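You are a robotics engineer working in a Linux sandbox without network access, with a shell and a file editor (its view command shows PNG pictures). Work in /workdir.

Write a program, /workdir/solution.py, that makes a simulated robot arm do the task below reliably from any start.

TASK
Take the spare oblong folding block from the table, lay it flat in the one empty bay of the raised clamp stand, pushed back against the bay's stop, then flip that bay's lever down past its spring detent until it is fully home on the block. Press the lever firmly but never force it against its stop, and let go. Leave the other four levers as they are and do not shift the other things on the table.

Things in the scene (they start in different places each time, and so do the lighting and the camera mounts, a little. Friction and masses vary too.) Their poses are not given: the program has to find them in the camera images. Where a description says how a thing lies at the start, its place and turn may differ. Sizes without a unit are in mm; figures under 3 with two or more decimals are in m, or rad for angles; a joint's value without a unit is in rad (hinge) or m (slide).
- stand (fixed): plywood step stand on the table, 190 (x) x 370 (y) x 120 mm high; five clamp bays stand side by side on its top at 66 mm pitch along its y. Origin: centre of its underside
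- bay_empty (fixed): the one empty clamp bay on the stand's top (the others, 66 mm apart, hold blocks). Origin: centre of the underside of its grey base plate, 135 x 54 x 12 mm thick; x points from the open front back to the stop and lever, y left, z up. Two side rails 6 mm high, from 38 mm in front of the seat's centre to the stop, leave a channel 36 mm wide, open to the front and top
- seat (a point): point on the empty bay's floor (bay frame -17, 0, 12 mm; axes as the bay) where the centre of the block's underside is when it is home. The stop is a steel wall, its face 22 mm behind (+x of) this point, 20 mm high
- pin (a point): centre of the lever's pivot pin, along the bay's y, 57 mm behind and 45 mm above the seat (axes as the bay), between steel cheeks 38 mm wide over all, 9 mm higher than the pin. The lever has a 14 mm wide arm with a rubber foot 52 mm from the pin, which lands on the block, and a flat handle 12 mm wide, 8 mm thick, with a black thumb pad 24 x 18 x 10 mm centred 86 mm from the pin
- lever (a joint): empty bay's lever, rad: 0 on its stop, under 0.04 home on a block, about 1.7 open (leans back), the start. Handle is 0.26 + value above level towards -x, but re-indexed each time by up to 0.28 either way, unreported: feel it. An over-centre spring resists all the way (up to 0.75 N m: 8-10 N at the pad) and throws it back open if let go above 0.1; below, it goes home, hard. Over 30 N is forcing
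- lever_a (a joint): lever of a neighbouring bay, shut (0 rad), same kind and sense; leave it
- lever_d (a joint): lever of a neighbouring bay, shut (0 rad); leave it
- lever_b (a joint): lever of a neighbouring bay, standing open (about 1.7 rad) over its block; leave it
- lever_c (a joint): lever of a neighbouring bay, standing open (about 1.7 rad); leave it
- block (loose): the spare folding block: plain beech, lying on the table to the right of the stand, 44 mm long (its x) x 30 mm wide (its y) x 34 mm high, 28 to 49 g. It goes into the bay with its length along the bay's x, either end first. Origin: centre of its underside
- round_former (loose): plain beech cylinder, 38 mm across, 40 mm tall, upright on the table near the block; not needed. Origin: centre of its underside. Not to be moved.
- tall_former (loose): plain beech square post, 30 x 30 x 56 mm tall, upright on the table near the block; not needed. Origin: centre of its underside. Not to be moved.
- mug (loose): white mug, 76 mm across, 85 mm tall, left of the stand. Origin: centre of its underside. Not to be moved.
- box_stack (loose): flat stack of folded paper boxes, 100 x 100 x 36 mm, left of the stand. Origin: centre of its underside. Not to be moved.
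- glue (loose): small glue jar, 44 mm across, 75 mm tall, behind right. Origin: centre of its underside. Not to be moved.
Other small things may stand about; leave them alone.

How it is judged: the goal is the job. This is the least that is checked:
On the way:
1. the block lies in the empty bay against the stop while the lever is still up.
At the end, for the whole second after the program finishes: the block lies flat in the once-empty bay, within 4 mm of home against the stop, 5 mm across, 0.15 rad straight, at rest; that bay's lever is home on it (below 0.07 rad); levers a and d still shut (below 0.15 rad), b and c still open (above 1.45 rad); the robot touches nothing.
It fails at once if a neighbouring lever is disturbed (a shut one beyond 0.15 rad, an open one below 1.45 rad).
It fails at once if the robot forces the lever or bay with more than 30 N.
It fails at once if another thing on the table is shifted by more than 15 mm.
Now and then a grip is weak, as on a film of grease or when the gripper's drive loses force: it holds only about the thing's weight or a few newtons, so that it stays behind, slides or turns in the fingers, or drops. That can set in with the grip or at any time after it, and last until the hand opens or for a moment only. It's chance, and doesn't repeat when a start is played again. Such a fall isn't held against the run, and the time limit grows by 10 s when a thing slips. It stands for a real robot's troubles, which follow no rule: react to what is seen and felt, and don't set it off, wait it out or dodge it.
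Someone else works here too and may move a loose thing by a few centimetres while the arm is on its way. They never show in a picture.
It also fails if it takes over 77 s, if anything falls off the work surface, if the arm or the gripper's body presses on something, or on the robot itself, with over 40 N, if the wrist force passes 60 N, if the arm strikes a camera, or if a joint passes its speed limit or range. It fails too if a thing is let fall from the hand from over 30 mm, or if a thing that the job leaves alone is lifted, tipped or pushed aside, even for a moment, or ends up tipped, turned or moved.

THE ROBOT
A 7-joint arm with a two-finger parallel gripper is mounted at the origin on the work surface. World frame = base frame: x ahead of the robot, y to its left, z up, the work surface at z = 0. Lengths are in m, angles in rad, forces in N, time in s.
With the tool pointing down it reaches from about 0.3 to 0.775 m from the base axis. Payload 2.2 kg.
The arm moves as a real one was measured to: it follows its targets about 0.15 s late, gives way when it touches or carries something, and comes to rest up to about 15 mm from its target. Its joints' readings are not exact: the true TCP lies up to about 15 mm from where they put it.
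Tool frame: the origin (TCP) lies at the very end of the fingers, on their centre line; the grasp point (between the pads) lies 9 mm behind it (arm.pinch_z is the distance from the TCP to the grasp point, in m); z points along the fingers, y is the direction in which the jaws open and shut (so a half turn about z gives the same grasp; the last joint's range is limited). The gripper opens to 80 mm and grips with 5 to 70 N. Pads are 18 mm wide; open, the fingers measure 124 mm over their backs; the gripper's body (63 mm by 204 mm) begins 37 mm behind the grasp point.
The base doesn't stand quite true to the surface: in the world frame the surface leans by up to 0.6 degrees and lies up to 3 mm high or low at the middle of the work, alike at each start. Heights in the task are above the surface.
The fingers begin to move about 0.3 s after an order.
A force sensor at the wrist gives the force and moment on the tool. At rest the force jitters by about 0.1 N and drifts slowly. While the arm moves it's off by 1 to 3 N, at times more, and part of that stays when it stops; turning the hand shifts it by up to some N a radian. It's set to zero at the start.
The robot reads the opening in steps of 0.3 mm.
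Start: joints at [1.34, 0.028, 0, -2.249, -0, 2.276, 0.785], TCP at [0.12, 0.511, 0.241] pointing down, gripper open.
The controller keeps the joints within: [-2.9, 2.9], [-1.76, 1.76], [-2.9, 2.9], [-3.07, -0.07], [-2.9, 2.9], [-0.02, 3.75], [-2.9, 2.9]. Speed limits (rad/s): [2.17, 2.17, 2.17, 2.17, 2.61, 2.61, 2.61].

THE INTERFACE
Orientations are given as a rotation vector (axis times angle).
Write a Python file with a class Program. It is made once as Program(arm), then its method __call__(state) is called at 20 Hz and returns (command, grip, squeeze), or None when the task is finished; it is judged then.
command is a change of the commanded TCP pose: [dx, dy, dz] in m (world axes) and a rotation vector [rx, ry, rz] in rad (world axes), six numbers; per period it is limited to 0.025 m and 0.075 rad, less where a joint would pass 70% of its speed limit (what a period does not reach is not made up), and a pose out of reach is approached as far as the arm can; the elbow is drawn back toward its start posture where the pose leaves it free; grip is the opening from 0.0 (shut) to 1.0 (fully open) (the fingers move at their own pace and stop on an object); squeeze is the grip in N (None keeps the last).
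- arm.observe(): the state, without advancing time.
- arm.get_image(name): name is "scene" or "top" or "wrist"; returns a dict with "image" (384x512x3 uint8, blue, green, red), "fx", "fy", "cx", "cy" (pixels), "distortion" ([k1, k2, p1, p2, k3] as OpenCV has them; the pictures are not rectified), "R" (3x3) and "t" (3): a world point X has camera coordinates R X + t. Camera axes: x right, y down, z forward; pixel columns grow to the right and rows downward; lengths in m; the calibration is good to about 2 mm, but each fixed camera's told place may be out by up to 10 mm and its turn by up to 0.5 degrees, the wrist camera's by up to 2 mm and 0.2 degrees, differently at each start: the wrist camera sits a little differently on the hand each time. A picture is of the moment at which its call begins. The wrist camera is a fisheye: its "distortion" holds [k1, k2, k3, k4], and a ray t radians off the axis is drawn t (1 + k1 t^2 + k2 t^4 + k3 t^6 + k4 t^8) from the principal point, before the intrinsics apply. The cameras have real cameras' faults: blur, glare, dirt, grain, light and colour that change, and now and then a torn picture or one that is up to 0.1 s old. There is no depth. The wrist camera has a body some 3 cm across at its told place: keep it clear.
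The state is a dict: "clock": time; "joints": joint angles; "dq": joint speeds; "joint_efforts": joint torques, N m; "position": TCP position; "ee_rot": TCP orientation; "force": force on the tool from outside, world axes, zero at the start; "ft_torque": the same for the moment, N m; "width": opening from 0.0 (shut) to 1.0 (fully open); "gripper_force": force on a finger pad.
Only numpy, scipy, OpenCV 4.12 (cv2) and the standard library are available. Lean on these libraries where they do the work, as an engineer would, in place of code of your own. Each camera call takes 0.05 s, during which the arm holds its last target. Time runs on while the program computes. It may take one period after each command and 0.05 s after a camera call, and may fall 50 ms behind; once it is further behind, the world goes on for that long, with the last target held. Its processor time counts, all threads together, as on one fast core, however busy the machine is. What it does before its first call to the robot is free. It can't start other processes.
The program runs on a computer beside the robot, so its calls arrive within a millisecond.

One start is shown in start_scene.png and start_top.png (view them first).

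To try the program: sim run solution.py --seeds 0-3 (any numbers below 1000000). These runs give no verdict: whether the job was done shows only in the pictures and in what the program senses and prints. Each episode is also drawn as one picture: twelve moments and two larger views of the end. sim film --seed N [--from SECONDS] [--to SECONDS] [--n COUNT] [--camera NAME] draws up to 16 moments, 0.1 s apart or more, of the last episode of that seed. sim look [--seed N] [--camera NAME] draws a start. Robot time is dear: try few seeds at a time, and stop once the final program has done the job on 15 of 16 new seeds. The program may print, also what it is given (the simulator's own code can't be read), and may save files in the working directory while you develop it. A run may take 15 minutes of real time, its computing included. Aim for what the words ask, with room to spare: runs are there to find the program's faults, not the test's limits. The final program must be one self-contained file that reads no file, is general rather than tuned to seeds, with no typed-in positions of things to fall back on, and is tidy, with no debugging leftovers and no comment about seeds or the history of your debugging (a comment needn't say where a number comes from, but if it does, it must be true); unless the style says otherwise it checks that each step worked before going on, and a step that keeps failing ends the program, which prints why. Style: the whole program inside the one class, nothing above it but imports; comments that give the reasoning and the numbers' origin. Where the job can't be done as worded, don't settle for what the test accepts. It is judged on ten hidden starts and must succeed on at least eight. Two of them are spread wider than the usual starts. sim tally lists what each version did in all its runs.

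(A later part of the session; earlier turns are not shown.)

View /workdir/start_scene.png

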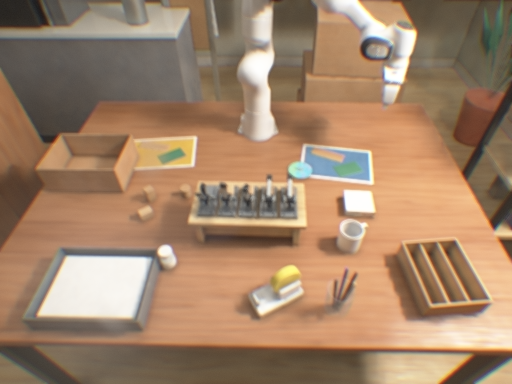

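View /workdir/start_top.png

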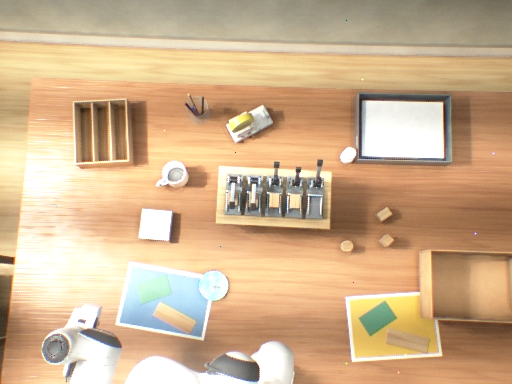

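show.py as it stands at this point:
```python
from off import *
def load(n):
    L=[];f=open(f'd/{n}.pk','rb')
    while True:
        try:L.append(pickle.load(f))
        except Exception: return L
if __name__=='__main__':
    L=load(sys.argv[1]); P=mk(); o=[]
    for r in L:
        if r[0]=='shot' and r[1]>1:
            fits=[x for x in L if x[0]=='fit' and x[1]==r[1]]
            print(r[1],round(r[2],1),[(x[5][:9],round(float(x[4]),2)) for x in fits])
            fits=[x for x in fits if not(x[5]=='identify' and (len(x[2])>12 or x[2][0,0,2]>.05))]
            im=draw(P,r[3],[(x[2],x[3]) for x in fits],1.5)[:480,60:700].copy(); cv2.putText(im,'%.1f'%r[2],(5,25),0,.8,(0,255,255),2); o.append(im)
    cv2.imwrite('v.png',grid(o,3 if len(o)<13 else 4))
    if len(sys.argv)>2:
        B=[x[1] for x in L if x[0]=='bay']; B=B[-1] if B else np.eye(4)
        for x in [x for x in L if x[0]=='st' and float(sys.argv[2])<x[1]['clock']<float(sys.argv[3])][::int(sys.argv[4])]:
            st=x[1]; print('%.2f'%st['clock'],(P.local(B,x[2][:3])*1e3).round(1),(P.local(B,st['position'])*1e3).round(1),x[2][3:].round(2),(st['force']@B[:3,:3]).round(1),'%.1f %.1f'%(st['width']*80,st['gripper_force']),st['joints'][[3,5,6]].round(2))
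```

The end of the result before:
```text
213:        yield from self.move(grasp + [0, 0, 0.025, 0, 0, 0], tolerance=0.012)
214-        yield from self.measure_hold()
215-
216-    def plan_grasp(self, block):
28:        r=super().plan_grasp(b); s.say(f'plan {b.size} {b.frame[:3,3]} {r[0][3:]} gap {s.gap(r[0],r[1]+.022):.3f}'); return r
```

```bash
cd /workdir; sim run dev.py --seeds 2-5
```

```text
seed 2: ran (58.99 s, 1.94 s of it while the program computed)
  peaks (forces smoothed over 0.04 s; joint_speed as a share of its limit): {'wrist_N': 15.82, 'joint_speed': 0.71}; upsets: ['block was moved 19 mm at 9.5 s']
  printed:
    log L461_128
    [  3.2 s] the empty bay is number 2 from the left
    [  7.2 s] plan (0.044, 0.03, 0.034) [ 0.5486 -0.1727 -0.001 ] [-1.3271  0.      0.    ] gap 0.028
    [ 11.2 s] plan (0.044, 0.03, 0.034) [ 0.5683 -0.1748  0.0028] [-1.3001  0.      0.    ] gap 0.016
    [ 12.9 s] plan (0.044, 0.03, 0.034) [ 0.568  -0.1745  0.0044] [-1.3003  0.      0.    ] gap 0.017
    [ 17.0 s] held [-2.7814 -0.3253 13.9636] tilt 0.002 w 0.0296
    [ 17.0 s] putting the block down to take a better hold
    [ 21.0 s] feel True tcp [  39.0448 -468.6728 -116.9274] blk [  39.6386 -465.9193 -130.8877]
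    [ 22.6 s] plan (0.044, 0.03, 0.034) [ 0.5209 -0.272   0.0035] [-1.5708  0.56    0.    ] gap 0.038
    [ 24.6 s] plan (0.044, 0.03, 0.034) [ 0.5226 -0.2725  0.004 ] [-1.5688  0.56    0.    ] gap 0.037
    [ 28.2 s] held [-16.8229  -0.2738  17.7854] tilt 0.728 w 0.0299
    [ 34.1 s] held [-17.0631  -0.6968  18.2441] tilt 0.727 w 0.0296
    [ 34.1 s] sight [-40.5948  -0.6571  26.6509]
    [ 35.9 s] feel True tcp [-36.5424  -0.4841  24.5301] blk [-37.0807   0.1827  -0.4448]
    [ 36.0 s] held [-18.4125  -0.8777  19.0566] tilt 0.765 w 0.0296
    [ 36.0 s] sight [-36.3923   0.566   -0.8993]
    [ 38.9 s] in bay 0.76 [-37.7276   2.1364   0.    ] -0.002
    [ 44.3 s] feel True tcp [-32.133   -0.104   13.7944] blk [-22.8105 -18.4405  -2.9331]
    [ 47.6 s] in bay 0.82 [-0.7652  3.4171  0.    ] -0.006
    [ 47.6 s] the block is home (-0.8 mm along, +3.4 mm across, -0.01 rad)
    [ 57.7 s] done: the block is home and the lever is shut on it
seed 3: stopped at 77.00 s: out of time (77.0 s, 2.28 s of it while the program computed)
  peaks (forces smoothed over 0.04 s; joint_speed as a share of its limit): {'wrist_N': 14.24, 'joint_speed': 0.71}; upsets: ['block was moved 25 mm at 4.4 s']
  printed:
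    log L623_59
    [  3.5 s] the empty bay is number 3 from the left
    [  7.9 s] plan (0.044, 0.03, 0.034) [ 0.4567 -0.1856  0.0029] [0.3395 0.     0.    ] gap 0.020
    [ 11.4 s] plan (0.044, 0.03, 0.034) [ 0.4584 -0.1822  0.0031] [0.3832 0.3    0.    ] gap 0.020
    [ 13.1 s] plan (0.044, 0.03, 0.034) [ 0.4587 -0.1813  0.0031] [0.3829 0.3    0.    ] gap 0.021
    [ 16.8 s] held [-9.8704 -1.0287 14.1409] tilt 0.305 w 0.0296
    [ 16.8 s] putting the block down to take a better hold
    [ 21.0 s] feel True tcp [-128.5563 -275.0432 -119.4117] blk [-132.9338 -277.9307 -135.8722]
    [ 22.6 s] plan (0.044, 0.03, 0.034) [ 0.4913 -0.2122  0.0063] [0.7854 0.56   0.    ] gap 0.031
    [ 24.2 s] plan (0.044, 0.03, 0.034) [ 0.493  -0.2132  0.0033] [0.7927 0.56   0.    ] gap 0.030
    [ 28.1 s] held [-7.4084 -0.8979 15.495 ] tilt 0.564 w 0.0296
    [ 32.9 s] held [-7.4191 -0.8094 15.159 ] tilt 0.563 w 0.0296
    [ 32.9 s] sight [-41.0308  -1.7312  26.6044]
    [ 34.5 s] feel True tcp [-36.1703  -0.0881  15.0453] blk [-34.3065   0.7204  -1.7287]
    [ 34.8 s] held [-7.3124 -0.7479 15.1559] tilt 0.555 w 0.0296
    [ 34.8 s] sight [-32.809   -1.7328  -0.8723]
    [ 37.5 s] in bay 0.73 [-31.7766  -2.5962   0.    ] 0.004
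    [ 42.8 s] feel True tcp [-32.7735  -0.1007  12.6881] blk [-25.3573  -7.4355  -0.538 ]
    [ 43.7 s] the hand has met something; trying again
    [ 46.6 s] in bay 0.79 [-2.5899 -2.3961  0.    ] -0.004
    [ 51.5 s] feel True tcp [-32.5582  -0.4587  17.5079] blk [-24.9892  -7.6702   4.3004]
    [ 52.5 s] the hand has met something; trying again
    [ 55.9 s] in bay 0.78 [-2.8967 -2.9508  0.    ] -0.002
    [ 60.0 s] feel True tcp [-32.6284   0.2535  14.7325] blk [-25.0949  -7.0061   1.5311]
    [ 61.2 s] the hand has met something; trying again
    [ 64.0 s] in bay 0.77 [-0.7283 -3.3161  0.    ] 0.014
    [ 68.2 s] feel True tcp [-32.672    0.8728  14.9109] blk [-25.1351  -6.3649   1.6994]
    [ 69.1 s] the hand has met something; trying again
    [ 72.3 s] in bay 0.78 [-5.7489 -2.6898  0.    ] -0.000
    [ 76.6 s] feel True tcp [-32.5317  -0.4256  14.8179] blk [-24.9512  -7.664    1.6318]
seed 4: stopped at 77.00 s: out of time (77.0 s, 2.83 s of it while the program computed)
  peaks (forces smoothed over 0.04 s; joint_speed as a share of its limit): {'wrist_N': 7.63, 'joint_speed': 0.74}
  printed:
    log L566_101
    [  3.3 s] the empty bay is number 4 from the left
    [  7.5 s] plan (0.044, 0.03, 0.034) [ 0.5312 -0.4044  0.0047] [-0.8062  0.      0.    ] gap 0.029
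    [ 11.0 s] plan (0.044, 0.03, 0.034) [ 0.5356 -0.4004  0.0024] [-0.8255  0.      0.    ] gap 0.028
    [ 12.5 s] plan (0.044, 0.03, 0.034) [ 0.5357 -0.3989  0.0025] [-0.8287  0.      0.    ] gap 0.026
    [ 16.4 s] held [ 0.8122 -0.8345 12.5237] tilt -0.004 w 0.0436
    [ 16.4 s] putting the block down to take a better hold
    [ 20.1 s] feel True tcp [  68.6505 -377.9114 -119.5843] blk [  69.7664 -377.7117 -132.1109]
    [ 21.7 s] plan (0.044, 0.03, 0.034) [ 0.5813 -0.3561  0.0048] [0.7854 0.56   0.    ] gap 0.020
    [ 25.6 s] plan (0.044, 0.03, 0.034) [ 0.5788 -0.3558  0.0005] [0.7973 0.56   0.    ] gap 0.015
    [ 29.6 s] held [-5.4279 -1.4249 14.6431] tilt 0.562 w 0.0296
    [ 34.6 s] held [-5.9646 -1.8859 15.728 ] tilt 0.550 w 0.0296
    [ 34.6 s] sight [-37.9993   1.6002  32.4466]
    [ 36.6 s] feel True tcp [-40.5067  -1.893   12.2104] blk [-37.307    0.0032  -4.3023]
    [ 36.8 s] held [-10.9129  -0.413    8.5861] tilt 0.833 w 0.0296
    [ 41.1 s] held [-10.5881  -0.2984   8.3161] tilt 0.832 w 0.0296
    [ 41.1 s] putting the block down to take a better hold
    [ 44.7 s] feel True tcp [ 147.1118 -460.217  -107.6995] blk [ 146.0746 -460.1129 -121.1259]
    [ 46.3 s] the block had turned in the jaws; trying again
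    [ 51.5 s] plan (0.044, 0.03, 0.034) [ 0.6406 -0.4563  0.0048] [-0.0199  0.56    0.    ] gap 0.058
    [ 54.4 s] plan (0.044, 0.03, 0.034) [ 0.647  -0.4485  0.0032] [-0.0104  0.56    0.    ] gap 0.053
    [ 56.3 s] plan (0.044, 0.03, 0.034) [ 0.6476 -0.4487  0.0048] [0.0136 0.56   0.    ] gap 0.052
    [ 60.4 s] held [-8.0871 -1.202  17.2622] tilt 0.560 w 0.0296
    [ 65.7 s] held [-8.1783 -1.2362 17.2551] tilt 0.564 w 0.0296
    [ 65.7 s] sight [-44.2825  -0.0617  21.8448]
    [ 67.6 s] feel True tcp [-40.0533  -0.9347  16.2988] blk [-37.6786   0.364   -2.6439]
    [ 67.8 s] held [-8.4143 -1.4182 17.3999] tilt 0.562 w 0.0296
    [ 67.8 s] sight [-37.3337   0.2862  -2.8268]
    [ 70.2 s] in bay 0.72 [-37.8552  -0.2393   0.    ] -0.016
    [ 75.3 s] feel True tcp [-33.7586  -1.3106  13.5921] blk [-25.7373  -9.8779  -1.8296]
seed 5: ran (60.38 s, 1.88 s of it while the program computed)
  peaks (forces smoothed over 0.04 s; joint_speed as a share of its limit): {'wrist_N': 11.34, 'joint_speed': 0.72}
  printed:
    log L551_182
    [  3.2 s] the empty bay is number 3 from the left
    [  7.3 s] plan (0.044, 0.03, 0.034) [ 0.5937 -0.3924  0.0025] [-0.0436  0.      0.    ] gap 0.042
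    [ 10.7 s] plan (0.044, 0.03, 0.034) [ 0.5967 -0.3861  0.004 ] [-0.0659  0.      0.    ] gap 0.042
    [ 12.8 s] plan (0.044, 0.03, 0.034) [ 0.5963 -0.385   0.0042] [-0.0718  0.      0.    ] gap 0.042
    [ 16.6 s] held [ 0.4219 -0.389  13.089 ] tilt 0.010 w 0.0436
    [ 16.6 s] putting the block down to take a better hold
    [ 20.7 s] feel True tcp [  57.855  -431.9065 -118.9211] blk [  58.5403 -431.9604 -132.0046]
    [ 22.3 s] plan (0.044, 0.03, 0.034) [ 0.5771 -0.2561  0.0049] [0.7854 0.56   0.    ] gap 0.032
    [ 26.2 s] plan (0.044, 0.03, 0.034) [ 0.575  -0.2549  0.0005] [0.8118 0.56   0.    ] gap 0.027
    [ 30.2 s] held [-6.8824 -0.9117 13.8615] tilt 0.586 w 0.0296
    [ 35.3 s] held [-6.1739 -0.3451 12.0054] tilt 0.586 w 0.0296
    [ 35.3 s] sight [-38.6262  -0.6086  32.3251]
    [ 37.5 s] feel True tcp [-39.1509  -0.1208  10.9311] blk [-37.6329   0.2549  -2.4823]
    [ 37.7 s] held [-6.0897 -0.1872 12.1981] tilt 0.582 w 0.0296
    [ 37.7 s] sight [-36.3754   0.5289  -0.8005]
    [ 40.5 s] in bay 0.79 [-37.1973   1.5033   0.    ] 0.018
    [ 45.5 s] feel True tcp [-35.5766   1.2954  14.1182] blk [-29.2921  -4.7494   3.636 ]
    [ 49.3 s] in bay 0.82 [0.2622 3.3556 0.    ] -0.013
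    [ 49.3 s] the block is home (+0.3 mm along, +3.4 mm across, -0.01 rad)
    [ 59.1 s] done: the block is home and the lever is shut on it
seed 2 drawn, picture: /workdir/pics/film_30_2.png
seed 3 drawn, picture: /workdir/pics/film_30_3.png
seed 4 drawn, picture: /workdir/pics/film_30_4.png
seed 5 drawn, picture: /workdir/pics/film_30_5.png
4 run
```

```bash
cd /workdir; python3 show.py L623_59 42 44.6 1 | tail -52;  python3 show.py L566_101 35 37.3 2 | tail -42; python3 show.py L461_128 26 28.4 2 | tail -22; cp v.png v2.png;python3 show.py L566_101 >/dev/null
```

View /workdir/v.png

View /workdir/v2.png

```text
42.01 [-40.8  -1.7  14.6] [-50.   -1.1  20.5] [0.01 0.56 1.57] [-0.3  0.4  0.1] 0.3 0.1 [-2.45  3.31 -0.14]
42.06 [-39.9  -1.7  14.6] [-48.3  -1.1  20.2] [0.01 0.56 1.57] [-0.4 -0.   0.6] 0.3 0.1 [-2.45  3.31 -0.15]
42.11 [-39.1  -1.7  14.6] [-46.7  -1.2  19.7] [0.01 0.56 1.57] [-0.3  0.3  0.3] 0.3 0.1 [-2.44  3.3  -0.16]
42.16 [-38.3  -1.7  14.6] [-45.1  -1.3  19. ] [0.01 0.56 1.57] [-0.1  0.2  0.2] 0.3 0.1 [-2.44  3.3  -0.17]
42.21 [-37.6  -1.7  14.6] [-43.6  -1.3  18.1] [0.01 0.56 1.57] [-0.5 -0.1 -0.1] 0.3 0.1 [-2.43  3.3  -0.18]
42.26 [-36.8  -1.7  14.6] [-42.1  -1.4  17.2] [0.01 0.56 1.57] [-0.3  0.1  0.2] 0.3 0.1 [-2.43  3.29 -0.18]
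42.31 [-36.1  -1.7  14.6] [-40.7  -1.4  16.3] [0.01 0.56 1.57] [-0.2  0.3  0.2] 0.3 0.1 [-2.42  3.29 -0.19]
42.36 [-35.3  -1.7  14.6] [-39.3  -1.5  15.4] [0.01 0.56 1.57] [-0.5  0.1  0.2] 0.3 0.1 [-2.42  3.29 -0.2 ]
42.41 [-34.6  -1.7  14.6] [-38.   -1.5  14.7] [0.01 0.56 1.57] [-0.1  0.4  0.2] 0.3 0.1 [-2.42  3.29 -0.21]
42.46 [-33.8  -1.7  14.6] [-36.8  -1.6  14.1] [0.01 0.56 1.57] [-0.  -0.  -0.1] 0.3 0.1 [-2.41  3.29 -0.21]
42.51 [-33.1  -1.7  14.6] [-35.7  -1.6  13.7] [0.01 0.56 1.57] [-0.2 -0.4  0.1] 0.3 0.1 [-2.41  3.29 -0.22]
42.56 [-32.3  -1.8  14.6] [-34.6  -1.7  13.5] [0.01 0.56 1.57] [-0.3 -0.1  0.2] 0.3 0.1 [-2.41  3.28 -0.23]
42.61 [-31.6  -1.8  14.6] [-33.7  -1.7  13.5] [0.01 0.56 1.57] [-0.4  0.   0.2] 0.3 0.1 [-2.4   3.28 -0.23]
42.66 [-30.8  -1.8  14.6] [-33.   -1.9  13.4] [0.01 0.56 1.57] [-4.4 -0.2  2.8] 0.3 2.4 [-2.4   3.28 -0.24]
42.71 [-32.9  -1.9  13.3] [-32.9  -1.9  13.3] [0.01 0.56 1.57] [-7.8 -0.6  4.6] 0.3 3.8 [-2.4   3.28 -0.25]
42.76 [-33.2  -1.9  13.3] [-32.8  -1.9  13.3] [0.01 0.56 1.57] [-11.1  -0.9   7. ] 0.3 5.6 [-2.4   3.28 -0.25]
42.81 [-34.   -1.8  13.4] [-32.7  -1.9  13.2] [0.01 0.56 1.57] [-12.7  -0.8   7.9] 0.3 6.5 [-2.4   3.28 -0.26]
42.86 [-35.3  -1.8  13.6] [-32.7  -1.9  13.2] [0.01 0.56 1.57] [-10.9  -0.2   7.2] 0.3 5.4 [-2.4   3.28 -0.26]
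42.91 [-37.2  -1.8  13.9] [-32.7  -1.9  13.2] [0.01 0.56 1.57] [-10.7  -0.2   7.5] 0.3 5.3 [-2.4   3.28 -0.27]
42.96 [-39.5  -1.8  14.5] [-32.8  -1.9  13.2] [0.01 0.56 1.57] [-9.5  0.3  6.9] 0.3 4.7 [-2.4   3.28 -0.27]
43.01 [-42.3  -1.8  15.3] [-32.9  -2.   13.2] [0.01 0.56 1.57] [-7.9  0.7  6.1] 0.3 3.9 [-2.4   3.28 -0.28]
43.06 [-45.4  -1.8  16.6] [-33.   -2.   13.2] [0.01 0.56 1.57] [-5.5  0.7  5. ] 0.3 2.7 [-2.4   3.28 -0.28]
43.11 [-48.3  -1.7  18.2] [-33.1  -1.8  13.1] [0.01 0.56 1.57] [-2.  -0.   2.5] 0.3 1.1 [-2.41  3.28 -0.29]
43.16 [-33.7  -1.9  12.6] [-33.7  -1.9  12.6] [0.01 0.56 1.57] [0.2 0.3 0.5] 0.3 0.0 [-2.41  3.28 -0.29]
43.21 [-33.7  -1.9  13.2] [-34.8  -2.2  11.7] [0.01 0.56 1.57] [ 0.5 -0.   0.4] 0.3 0.0 [-2.41  3.28 -0.3 ]
43.26 [-33.7  -1.9  14.9] [-36.3  -2.5  10.9] [0.01 0.56 1.57] [-1.1 -0.7 -0.2] 0.3 0.0 [-2.41  3.28 -0.3 ]
43.31 [-33.7  -1.9  17.6] [-36.2  -2.   10.9] [0.01 0.56 1.57] [-0.4  0.2 -0.4] 0.3 0.0 [-2.41  3.28 -0.31]
43.36 [-33.7  -1.9  21.5] [-35.2  -1.9  11.5] [0.01 0.56 1.57] [-0.3 -0.3 -0.5] 0.3 0.0 [-2.41  3.28 -0.31]
43.41 [-33.7  -1.9  26.5] [-34.   -1.9  12.5] [0.01 0.56 1.57] [-0.4 -0.4 -0.2] 0.3 0.0 [-2.41  3.28 -0.32]
43.46 [-33.7  -1.9  32. ] [-32.7  -1.9  13.6] [0.01 0.56 1.57] [-6.9  0.2  1.6] 0.3 4.0 [-2.41  3.28 -0.32]
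43.51 [-33.7  -1.9  36.3] [-32.6  -1.8  13.8] [0.01 0.56 1.57] [-6.6 -0.4 -0.4] 0.3 3.2 [-2.41  3.28 -0.33]
43.56 [-33.7  -1.9  39.5] [-32.5  -1.7  14.7] [0.01 0.56 1.57] [-8.  -0.3 -0.4] 0.3 4.0 [-2.41  3.28 -0.33]
43.61 [-33.7  -1.9  41.6] [-32.2  -1.7  16.9] [0.01 0.56 1.57] [-8.6 -0.5 -0.3] 0.3 4.5 [-2.41  3.27 -0.34]
43.66 [-33.7  -1.9  42.6] [-31.6  -1.6  20.8] [0.01 0.56 1.57] [-7.  -0.9  0.4] 0.3 3.7 [-2.41  3.26 -0.34]
43.71 [-33.7  -1.9  42.7] [-30.5  -1.5  26.3] [0.01 0.56 1.57] [-2.7 -0.5 -0.1] 0.3 0.8 [-2.41  3.25 -0.35]
43.76 [-33.7  -1.9  43. ] [-28.7  -1.6  32.6] [0.01 0.56 1.57] [-0.4  0.   1.3] 0.3 0.1 [-2.41  3.25 -0.36]
43.81 [-33.7  -1.9  43.5] [-27.4  -1.8  38.1] [0.01 0.56 1.57] [-0.1 -0.1  0.8] 0.3 0.1 [-2.41  3.24 -0.36]
43.86 [-33.7  -1.9  44.2] [-26.9  -2.1  41.8] [0.01 0.56 1.57] [ 0.  -0.1  0.7] 0.3 0.0 [-2.41  3.23 -0.37]
43.91 [-33.7  -1.9  45. ] [-26.8  -2.3  44. ] [0.01 0.56 1.57] [-0.2  0.1  0.4] 0.3 0.0 [-2.41  3.22 -0.37]
43.96 [-33.7  -1.9  45.8] [-27.   -2.3  45. ] [0.01 0.56 1.57] [-0.  -0.3  0.4] 0.3 0.0 [-2.41  3.22 -0.37]
44.01 [-33.7  -1.9  46.7] [-27.2  -2.1  45.2] [0.01 0.56 1.57] [-0.  -0.1  0.2] 0.3 0.0 [-2.41  3.21 -0.38]
44.06 [-33.8  -1.9  47.6] [-27.5  -2.   45.1] [0.01 0.56 1.57] [-0.1  0.2 -0.1] 0.3 0.0 [-2.41  3.21 -0.38]
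44.11 [-33.9  -1.9  48.8] [-27.8  -1.7  44.9] [0.01 0.56 1.56] [ 0.1  0.1 -0.2] 0.3 0.0 [-2.41  3.21 -0.38]
44.16 [-34.1  -1.9  50. ] [-28.2  -1.6  44.8] [0.01 0.56 1.55] [ 0.   0.2 -0.2] 0.3 0.0 [-2.41  3.21 -0.38]
44.21 [-34.5  -1.9  51.3] [-28.7  -1.5  44.9] [0.01 0.56 1.53] [-0.1  0.1 -0.4] 0.3 0.0 [-2.41  3.21 -0.38]
44.26 [-34.8  -1.9  52.6] [-29.2  -1.5  45.4] [0.01 0.56 1.51] [ 0.   0.1 -0.3] 0.3 0.0 [-2.41  3.2  -0.38]
44.31 [-35.3  -1.9  53.8] [-29.8  -1.8  46.4] [0.01 0.56 1.49] [-0.   0.2 -0.4] 0.3 0.0 [-2.41  3.2  -0.38]
44.36 [-35.9  -1.9  55.1] [-30.4  -2.2  47.7] [0.01 0.56 1.46] [ 0.4  0.2 -0.3] 0.3 0.0 [-2.41  3.2  -0.38]
44.41 [-36.5  -1.9  56.3] [-31.1  -2.8  49.3] [0.01 0.56 1.43] [ 0.4  0.1 -0.2] 0.3 0.0 [-2.42  3.2  -0.38]
44.46 [-37.2  -1.9  57.5] [-31.8  -3.5  51.2] [0.01 0.56 1.4 ] [-0.1  0.2  0.3] 0.3 0.0 [-2.42  3.19 -0.38]
44.51 [-38.   -1.9  58.6] [-32.7  -4.4  53.1] [0.01 0.56 1.36] [ 0.1  0.3 -0.2] 0.3 0.0 [-2.42  3.19 -0.38]
44.56 [-38.8  -1.8  59.7] [-33.6  -5.   55. ] [0.01 0.56 1.31] [-0.1 -0.3 -0.1] 0.3 0.0 [-2.43  3.19 -0.37]
2 3.3 [('measure_s', 0.61)]
3 6.0 [('identify', 0.5), ('identify', 0.64), ('identify', 0.7), ('identify', 0.56)]
4 7.5 []
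5 11.0 [('identify', 0.69), ('identify', 0.45), ('identify', 0.49)]
6 12.5 [('pick', 0.67)]
7 16.4 [('measure_h', 0.63)]
8 25.6 [('pick', 0.79)]
9 29.6 [('measure_h', 0.76)]
10 34.6 [('measure_s', 0.47), ('measure_h', 0.75)]
11 36.8 [('measure_s', 0.47), ('measure_h', 0.77)]
12 41.1 [('measure_h', 0.69)]
13 49.5 [('identify', 0.76), ('identify', 0.54)]
14 51.5 []
15 54.4 [('identify', 0.73), ('identify', 0.51), ('identify', 0.55)]
16 56.3 [('pick', 0.7)]
17 60.4 [('measure_h', 0.74)]
18 65.7 [('measure_s', 0.51), ('measure_h', 0.76)]
19 67.8 [('measure_s', 0.46), ('measure_h', 0.76)]
20 70.2 [('measure_s', 0.6), ('block_in_', 0.72)]
35.03 [-43.3  -0.5  28.7] [-46.1   1.3  39.1] [-0.14  0.55  0.  ] [ 0.   0.6 -0.3] 29.6 34.9 [-2.65  3.3   1.32]
35.13 [-43.6  -0.5  26. ] [-47.2   0.9  35.7] [-0.14  0.55  0.  ] [-0.4  0.6 -0.7] 29.6 34.9 [-2.65  3.3   1.32]
35.23 [-43.8  -0.4  23.7] [-48.3  -0.1  31.8] [-0.14  0.55  0.  ] [ 0.   0.2 -0.5] 29.6 34.9 [-2.65  3.3   1.32]
35.33 [-43.8  -0.4  21.8] [-49.6  -1.   27.7] [-0.14  0.55  0.  ] [-0.1  0.  -1.2] 29.6 34.9 [-2.65  3.3   1.33]
35.43 [-43.8  -0.4  20.2] [-50.4  -1.6  24.1] [-0.14  0.55  0.  ] [-0.4  0.1 -0.7] 29.6 34.9 [-2.65  3.3   1.34]
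35.53 [-43.8  -0.4  18.7] [-49.7  -1.7  21.7] [-0.14  0.55  0.  ] [-0.2  0.2 -0.7] 29.6 34.9 [-2.65  3.3   1.35]
35.63 [-43.8  -0.4  17.2] [-47.9  -1.5  20.1] [-0.14  0.55  0.  ] [ 0.1  0.5 -0.4] 29.6 34.9 [-2.64  3.3   1.36]
35.73 [-43.8  -0.4  15.7] [-46.   -1.1  18.7] [-0.14  0.55  0.  ] [ 0.1  0.5 -0.7] 29.6 34.9 [-2.63  3.31  1.37]
35.83 [-43.8  -0.4  14.2] [-44.5  -0.9  17.1] [-0.14  0.55  0.  ] [ 0.   0.4 -0.5] 29.6 34.9 [-2.63  3.32  1.38]
35.93 [-43.8  -0.4  12.7] [-43.6  -0.9  15.2] [-0.14  0.55  0.  ] [ 0.3 -0.  -0.8] 29.6 34.9 [-2.63  3.34  1.4 ]
36.03 [-43.8  -0.4  11.2] [-43.1  -0.8  13.4] [-0.14  0.55  0.  ] [ 0.3  0.4 -0.6] 29.6 34.9 [-2.63  3.35  1.41]
36.13 [-43.8  -0.4   9.7] [-42.8  -0.8  11.7] [-0.14  0.55  0.  ] [-0.2  0.5 -0.6] 29.6 34.9 [-2.62  3.36  1.43]
36.23 [-43.8  -0.4   8.2] [-42.7  -0.8  10.4] [-0.14  0.55  0.  ] [ 0.1  0.7 -0.7] 29.6 34.9 [-2.62  3.37  1.45]
36.33 [-43.8  -0.4   6.7] [-42.8  -0.7   9.2] [-0.14  0.55  0.  ] [-0.1  0.5 -0.6] 29.6 34.9 [-2.62  3.37  1.46]
36.43 [-43.8  -0.4   5.2] [-43.   -0.7   8.1] [-0.14  0.55  0.  ] [-0.1  0.3 -0.5] 29.6 34.9 [-2.62  3.37  1.48]
36.53 [-43.8  -0.4   3.7] [-43.4  -0.7   7. ] [-0.14  0.55  0.  ] [-0.2  0.4 -0.5] 29.6 34.9 [-2.62  3.38  1.49]
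36.63 [-44.   -0.5   7. ] [-43.1  -0.4   6.5] [-0.14  0.55  0.  ] [-0.3  0.2  1.5] 29.6 34.9 [-2.61  3.38  1.51]
36.99 [-48.6   0.4  11.2] [-42.5   0.3   6.6] [-0.14  0.53  0.  ] [ 0.1  0.1 -0.4] 29.6 34.9 [-2.61  3.39  1.53]
37.09 [-57.7   1.9  19.5] [-42.7   1.    6.6] [-0.14  0.5   0.  ] [0.3 0.  0.1] 29.6 34.9 [-2.61  3.39  1.53]
37.19 [-70.9   3.2  31.8] [-43.2   2.2   7.3] [-0.14  0.46  0.  ] [ 0.   0.5 -1.6] 29.6 34.9 [-2.61  3.38  1.54]
37.29 [-87.3   3.9  47.1] [-44.4   2.3  12. ] [-0.14  0.41  0.  ] [-0.7 -0.1 -2.7] 29.6 34.9 [-2.61  3.35  1.54]
26.12 [  42.6 -464.4 -116. ] [  44.3 -465.6 -116. ] [-1.57  0.56  0.  ] [-0.3 -0.   0. ] 52.2 0.0 [-2.11  2.83  2.8 ]
26.23 [  42.6 -464.4 -116. ] [  44.4 -465.7 -115.9] [-1.57  0.56  0.  ] [-0.4  0.1  0.1] 52.2 0.0 [-2.11  2.83  2.8 ]
26.32 [  42.6 -464.4 -116. ] [  44.5 -465.7 -115.8] [-1.57  0.56  0.  ] [-0.5  0.1  0.1] 52.2 0.0 [-2.11  2.83  2.8 ]
26.43 [  42.6 -464.4 -116. ] [  44.6 -465.7 -115.5] [-1.57  0.56  0.  ] [-0.4  0.   0. ] 45.8 0.0 [-2.11  2.83  2.8 ]
26.52 [  42.6 -464.4 -116. ] [  44.8 -465.7 -115.3] [-1.57  0.56  0.  ] [-0.3 -0.1 -0. ] 36.3 0.0 [-2.11  2.83  2.8 ]
26.62 [  42.6 -464.4 -116. ] [  44.9 -465.7 -115.1] [-1.57  0.56  0.  ] [-0.4 -0.1 -0.4] 29.6 34.9 [-2.11  2.83  2.8 ]
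26.73 [  42.6 -464.4 -115.5] [  44.9 -465.7 -115.2] [-1.57  0.56  0.  ] [-0.7 -0.1 -0.1] 29.6 34.9 [-2.11  2.83  2.8 ]
26.82 [  42.6 -464.4 -111. ] [  44.9 -465.7 -115.2] [-1.57  0.56  0.  ] [-0.5 -0.1  0.4] 29.9 9.8 [-2.11  2.83  2.8 ]
26.93 [  42.6 -464.4 -102.1] [  45.  -465.7 -115.1] [-1.57  0.56  0.  ] [-0.6  0.  -0.5] 29.9 6.7 [-2.11  2.83  2.8 ]
27.02 [  42.6 -464.4  -94.3] [  45.2 -466.3 -114.2] [-1.57  0.56  0.  ] [-0.7  0.  -1.5] 29.9 6.6 [-2.11  2.83  2.8 ]
27.12 [  42.6 -464.4  -91. ] [  47.1 -467.5 -110. ] [-1.57  0.56  0.  ] [-0.5  0.5 -1.7] 29.9 6.6 [-2.11  2.83  2.8 ]
27.23 [  42.6 -464.4  -91. ] [  50.9 -468.5 -102.3] [-1.57  0.56  0.  ] [ 0.7 -0.5 -1.3] 29.9 6.6 [-2.11  2.83  2.79]
27.32 [  42.6 -464.4  -91. ] [  52.6 -468.6  -96.1] [-1.57  0.56  0.  ] [0.2 0.  0. ] 29.9 6.6 [-2.11  2.83  2.79]
27.43 [  42.6 -464.4  -91. ] [  50.8 -467.5  -93.9] [-1.57  0.56  0.  ] [-0.7  0.1 -0.2] 29.9 6.6 [-2.12  2.83  2.78]
27.52 [  42.6 -464.4  -91. ] [  47.3 -466.6  -93.5] [-1.57  0.56  0.  ] [-0.4  0.  -0.5] 29.9 6.6 [-2.13  2.83  2.77]
27.62 [  42.6 -464.4  -91. ] [  44.  -466.2  -92.9] [-1.57  0.56  0.  ] [-0.4 -0.2 -0.8] 29.9 6.6 [-2.14  2.82  2.76]
27.73 [  42.6 -464.4  -91. ] [  42.  -465.8  -91.7] [-1.57  0.56  0.  ] [-0.3  0.3 -0.3] 29.9 6.6 [-2.14  2.81  2.75]
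27.82 [  42.6 -464.4  -91. ] [  41.1 -465.   -90.4] [-1.57  0.56  0.  ] [-0.7 -0.1 -0.5] 29.9 6.6 [-2.15  2.8   2.74]
27.93 [  42.6 -464.4  -91. ] [  41.  -464.1  -89.7] [-1.57  0.56  0.  ] [-0.3  0.1 -0.5] 29.9 6.6 [-2.15  2.79  2.74]
28.02 [  42.6 -464.4  -90.4] [  41.1 -463.4  -89.7] [-1.57  0.56  0.  ] [-0.2  0.1 -0.4] 29.9 6.6 [-2.15  2.79  2.74]
28.27 [  42.6 -464.4  -85.2] [  41.1 -463.1  -89.8] [-1.57  0.56  0.  ] [-0.3  0.  -0.4] 29.9 6.6 [-2.15  2.79  2.74]
28.38 [  42.6 -464.4  -74.7] [  41.2 -463.1  -89.6] [-1.57  0.56  0.  ] [-0.2  0.1 -0.7] 29.9 6.6 [-2.15  2.79  2.74]
```

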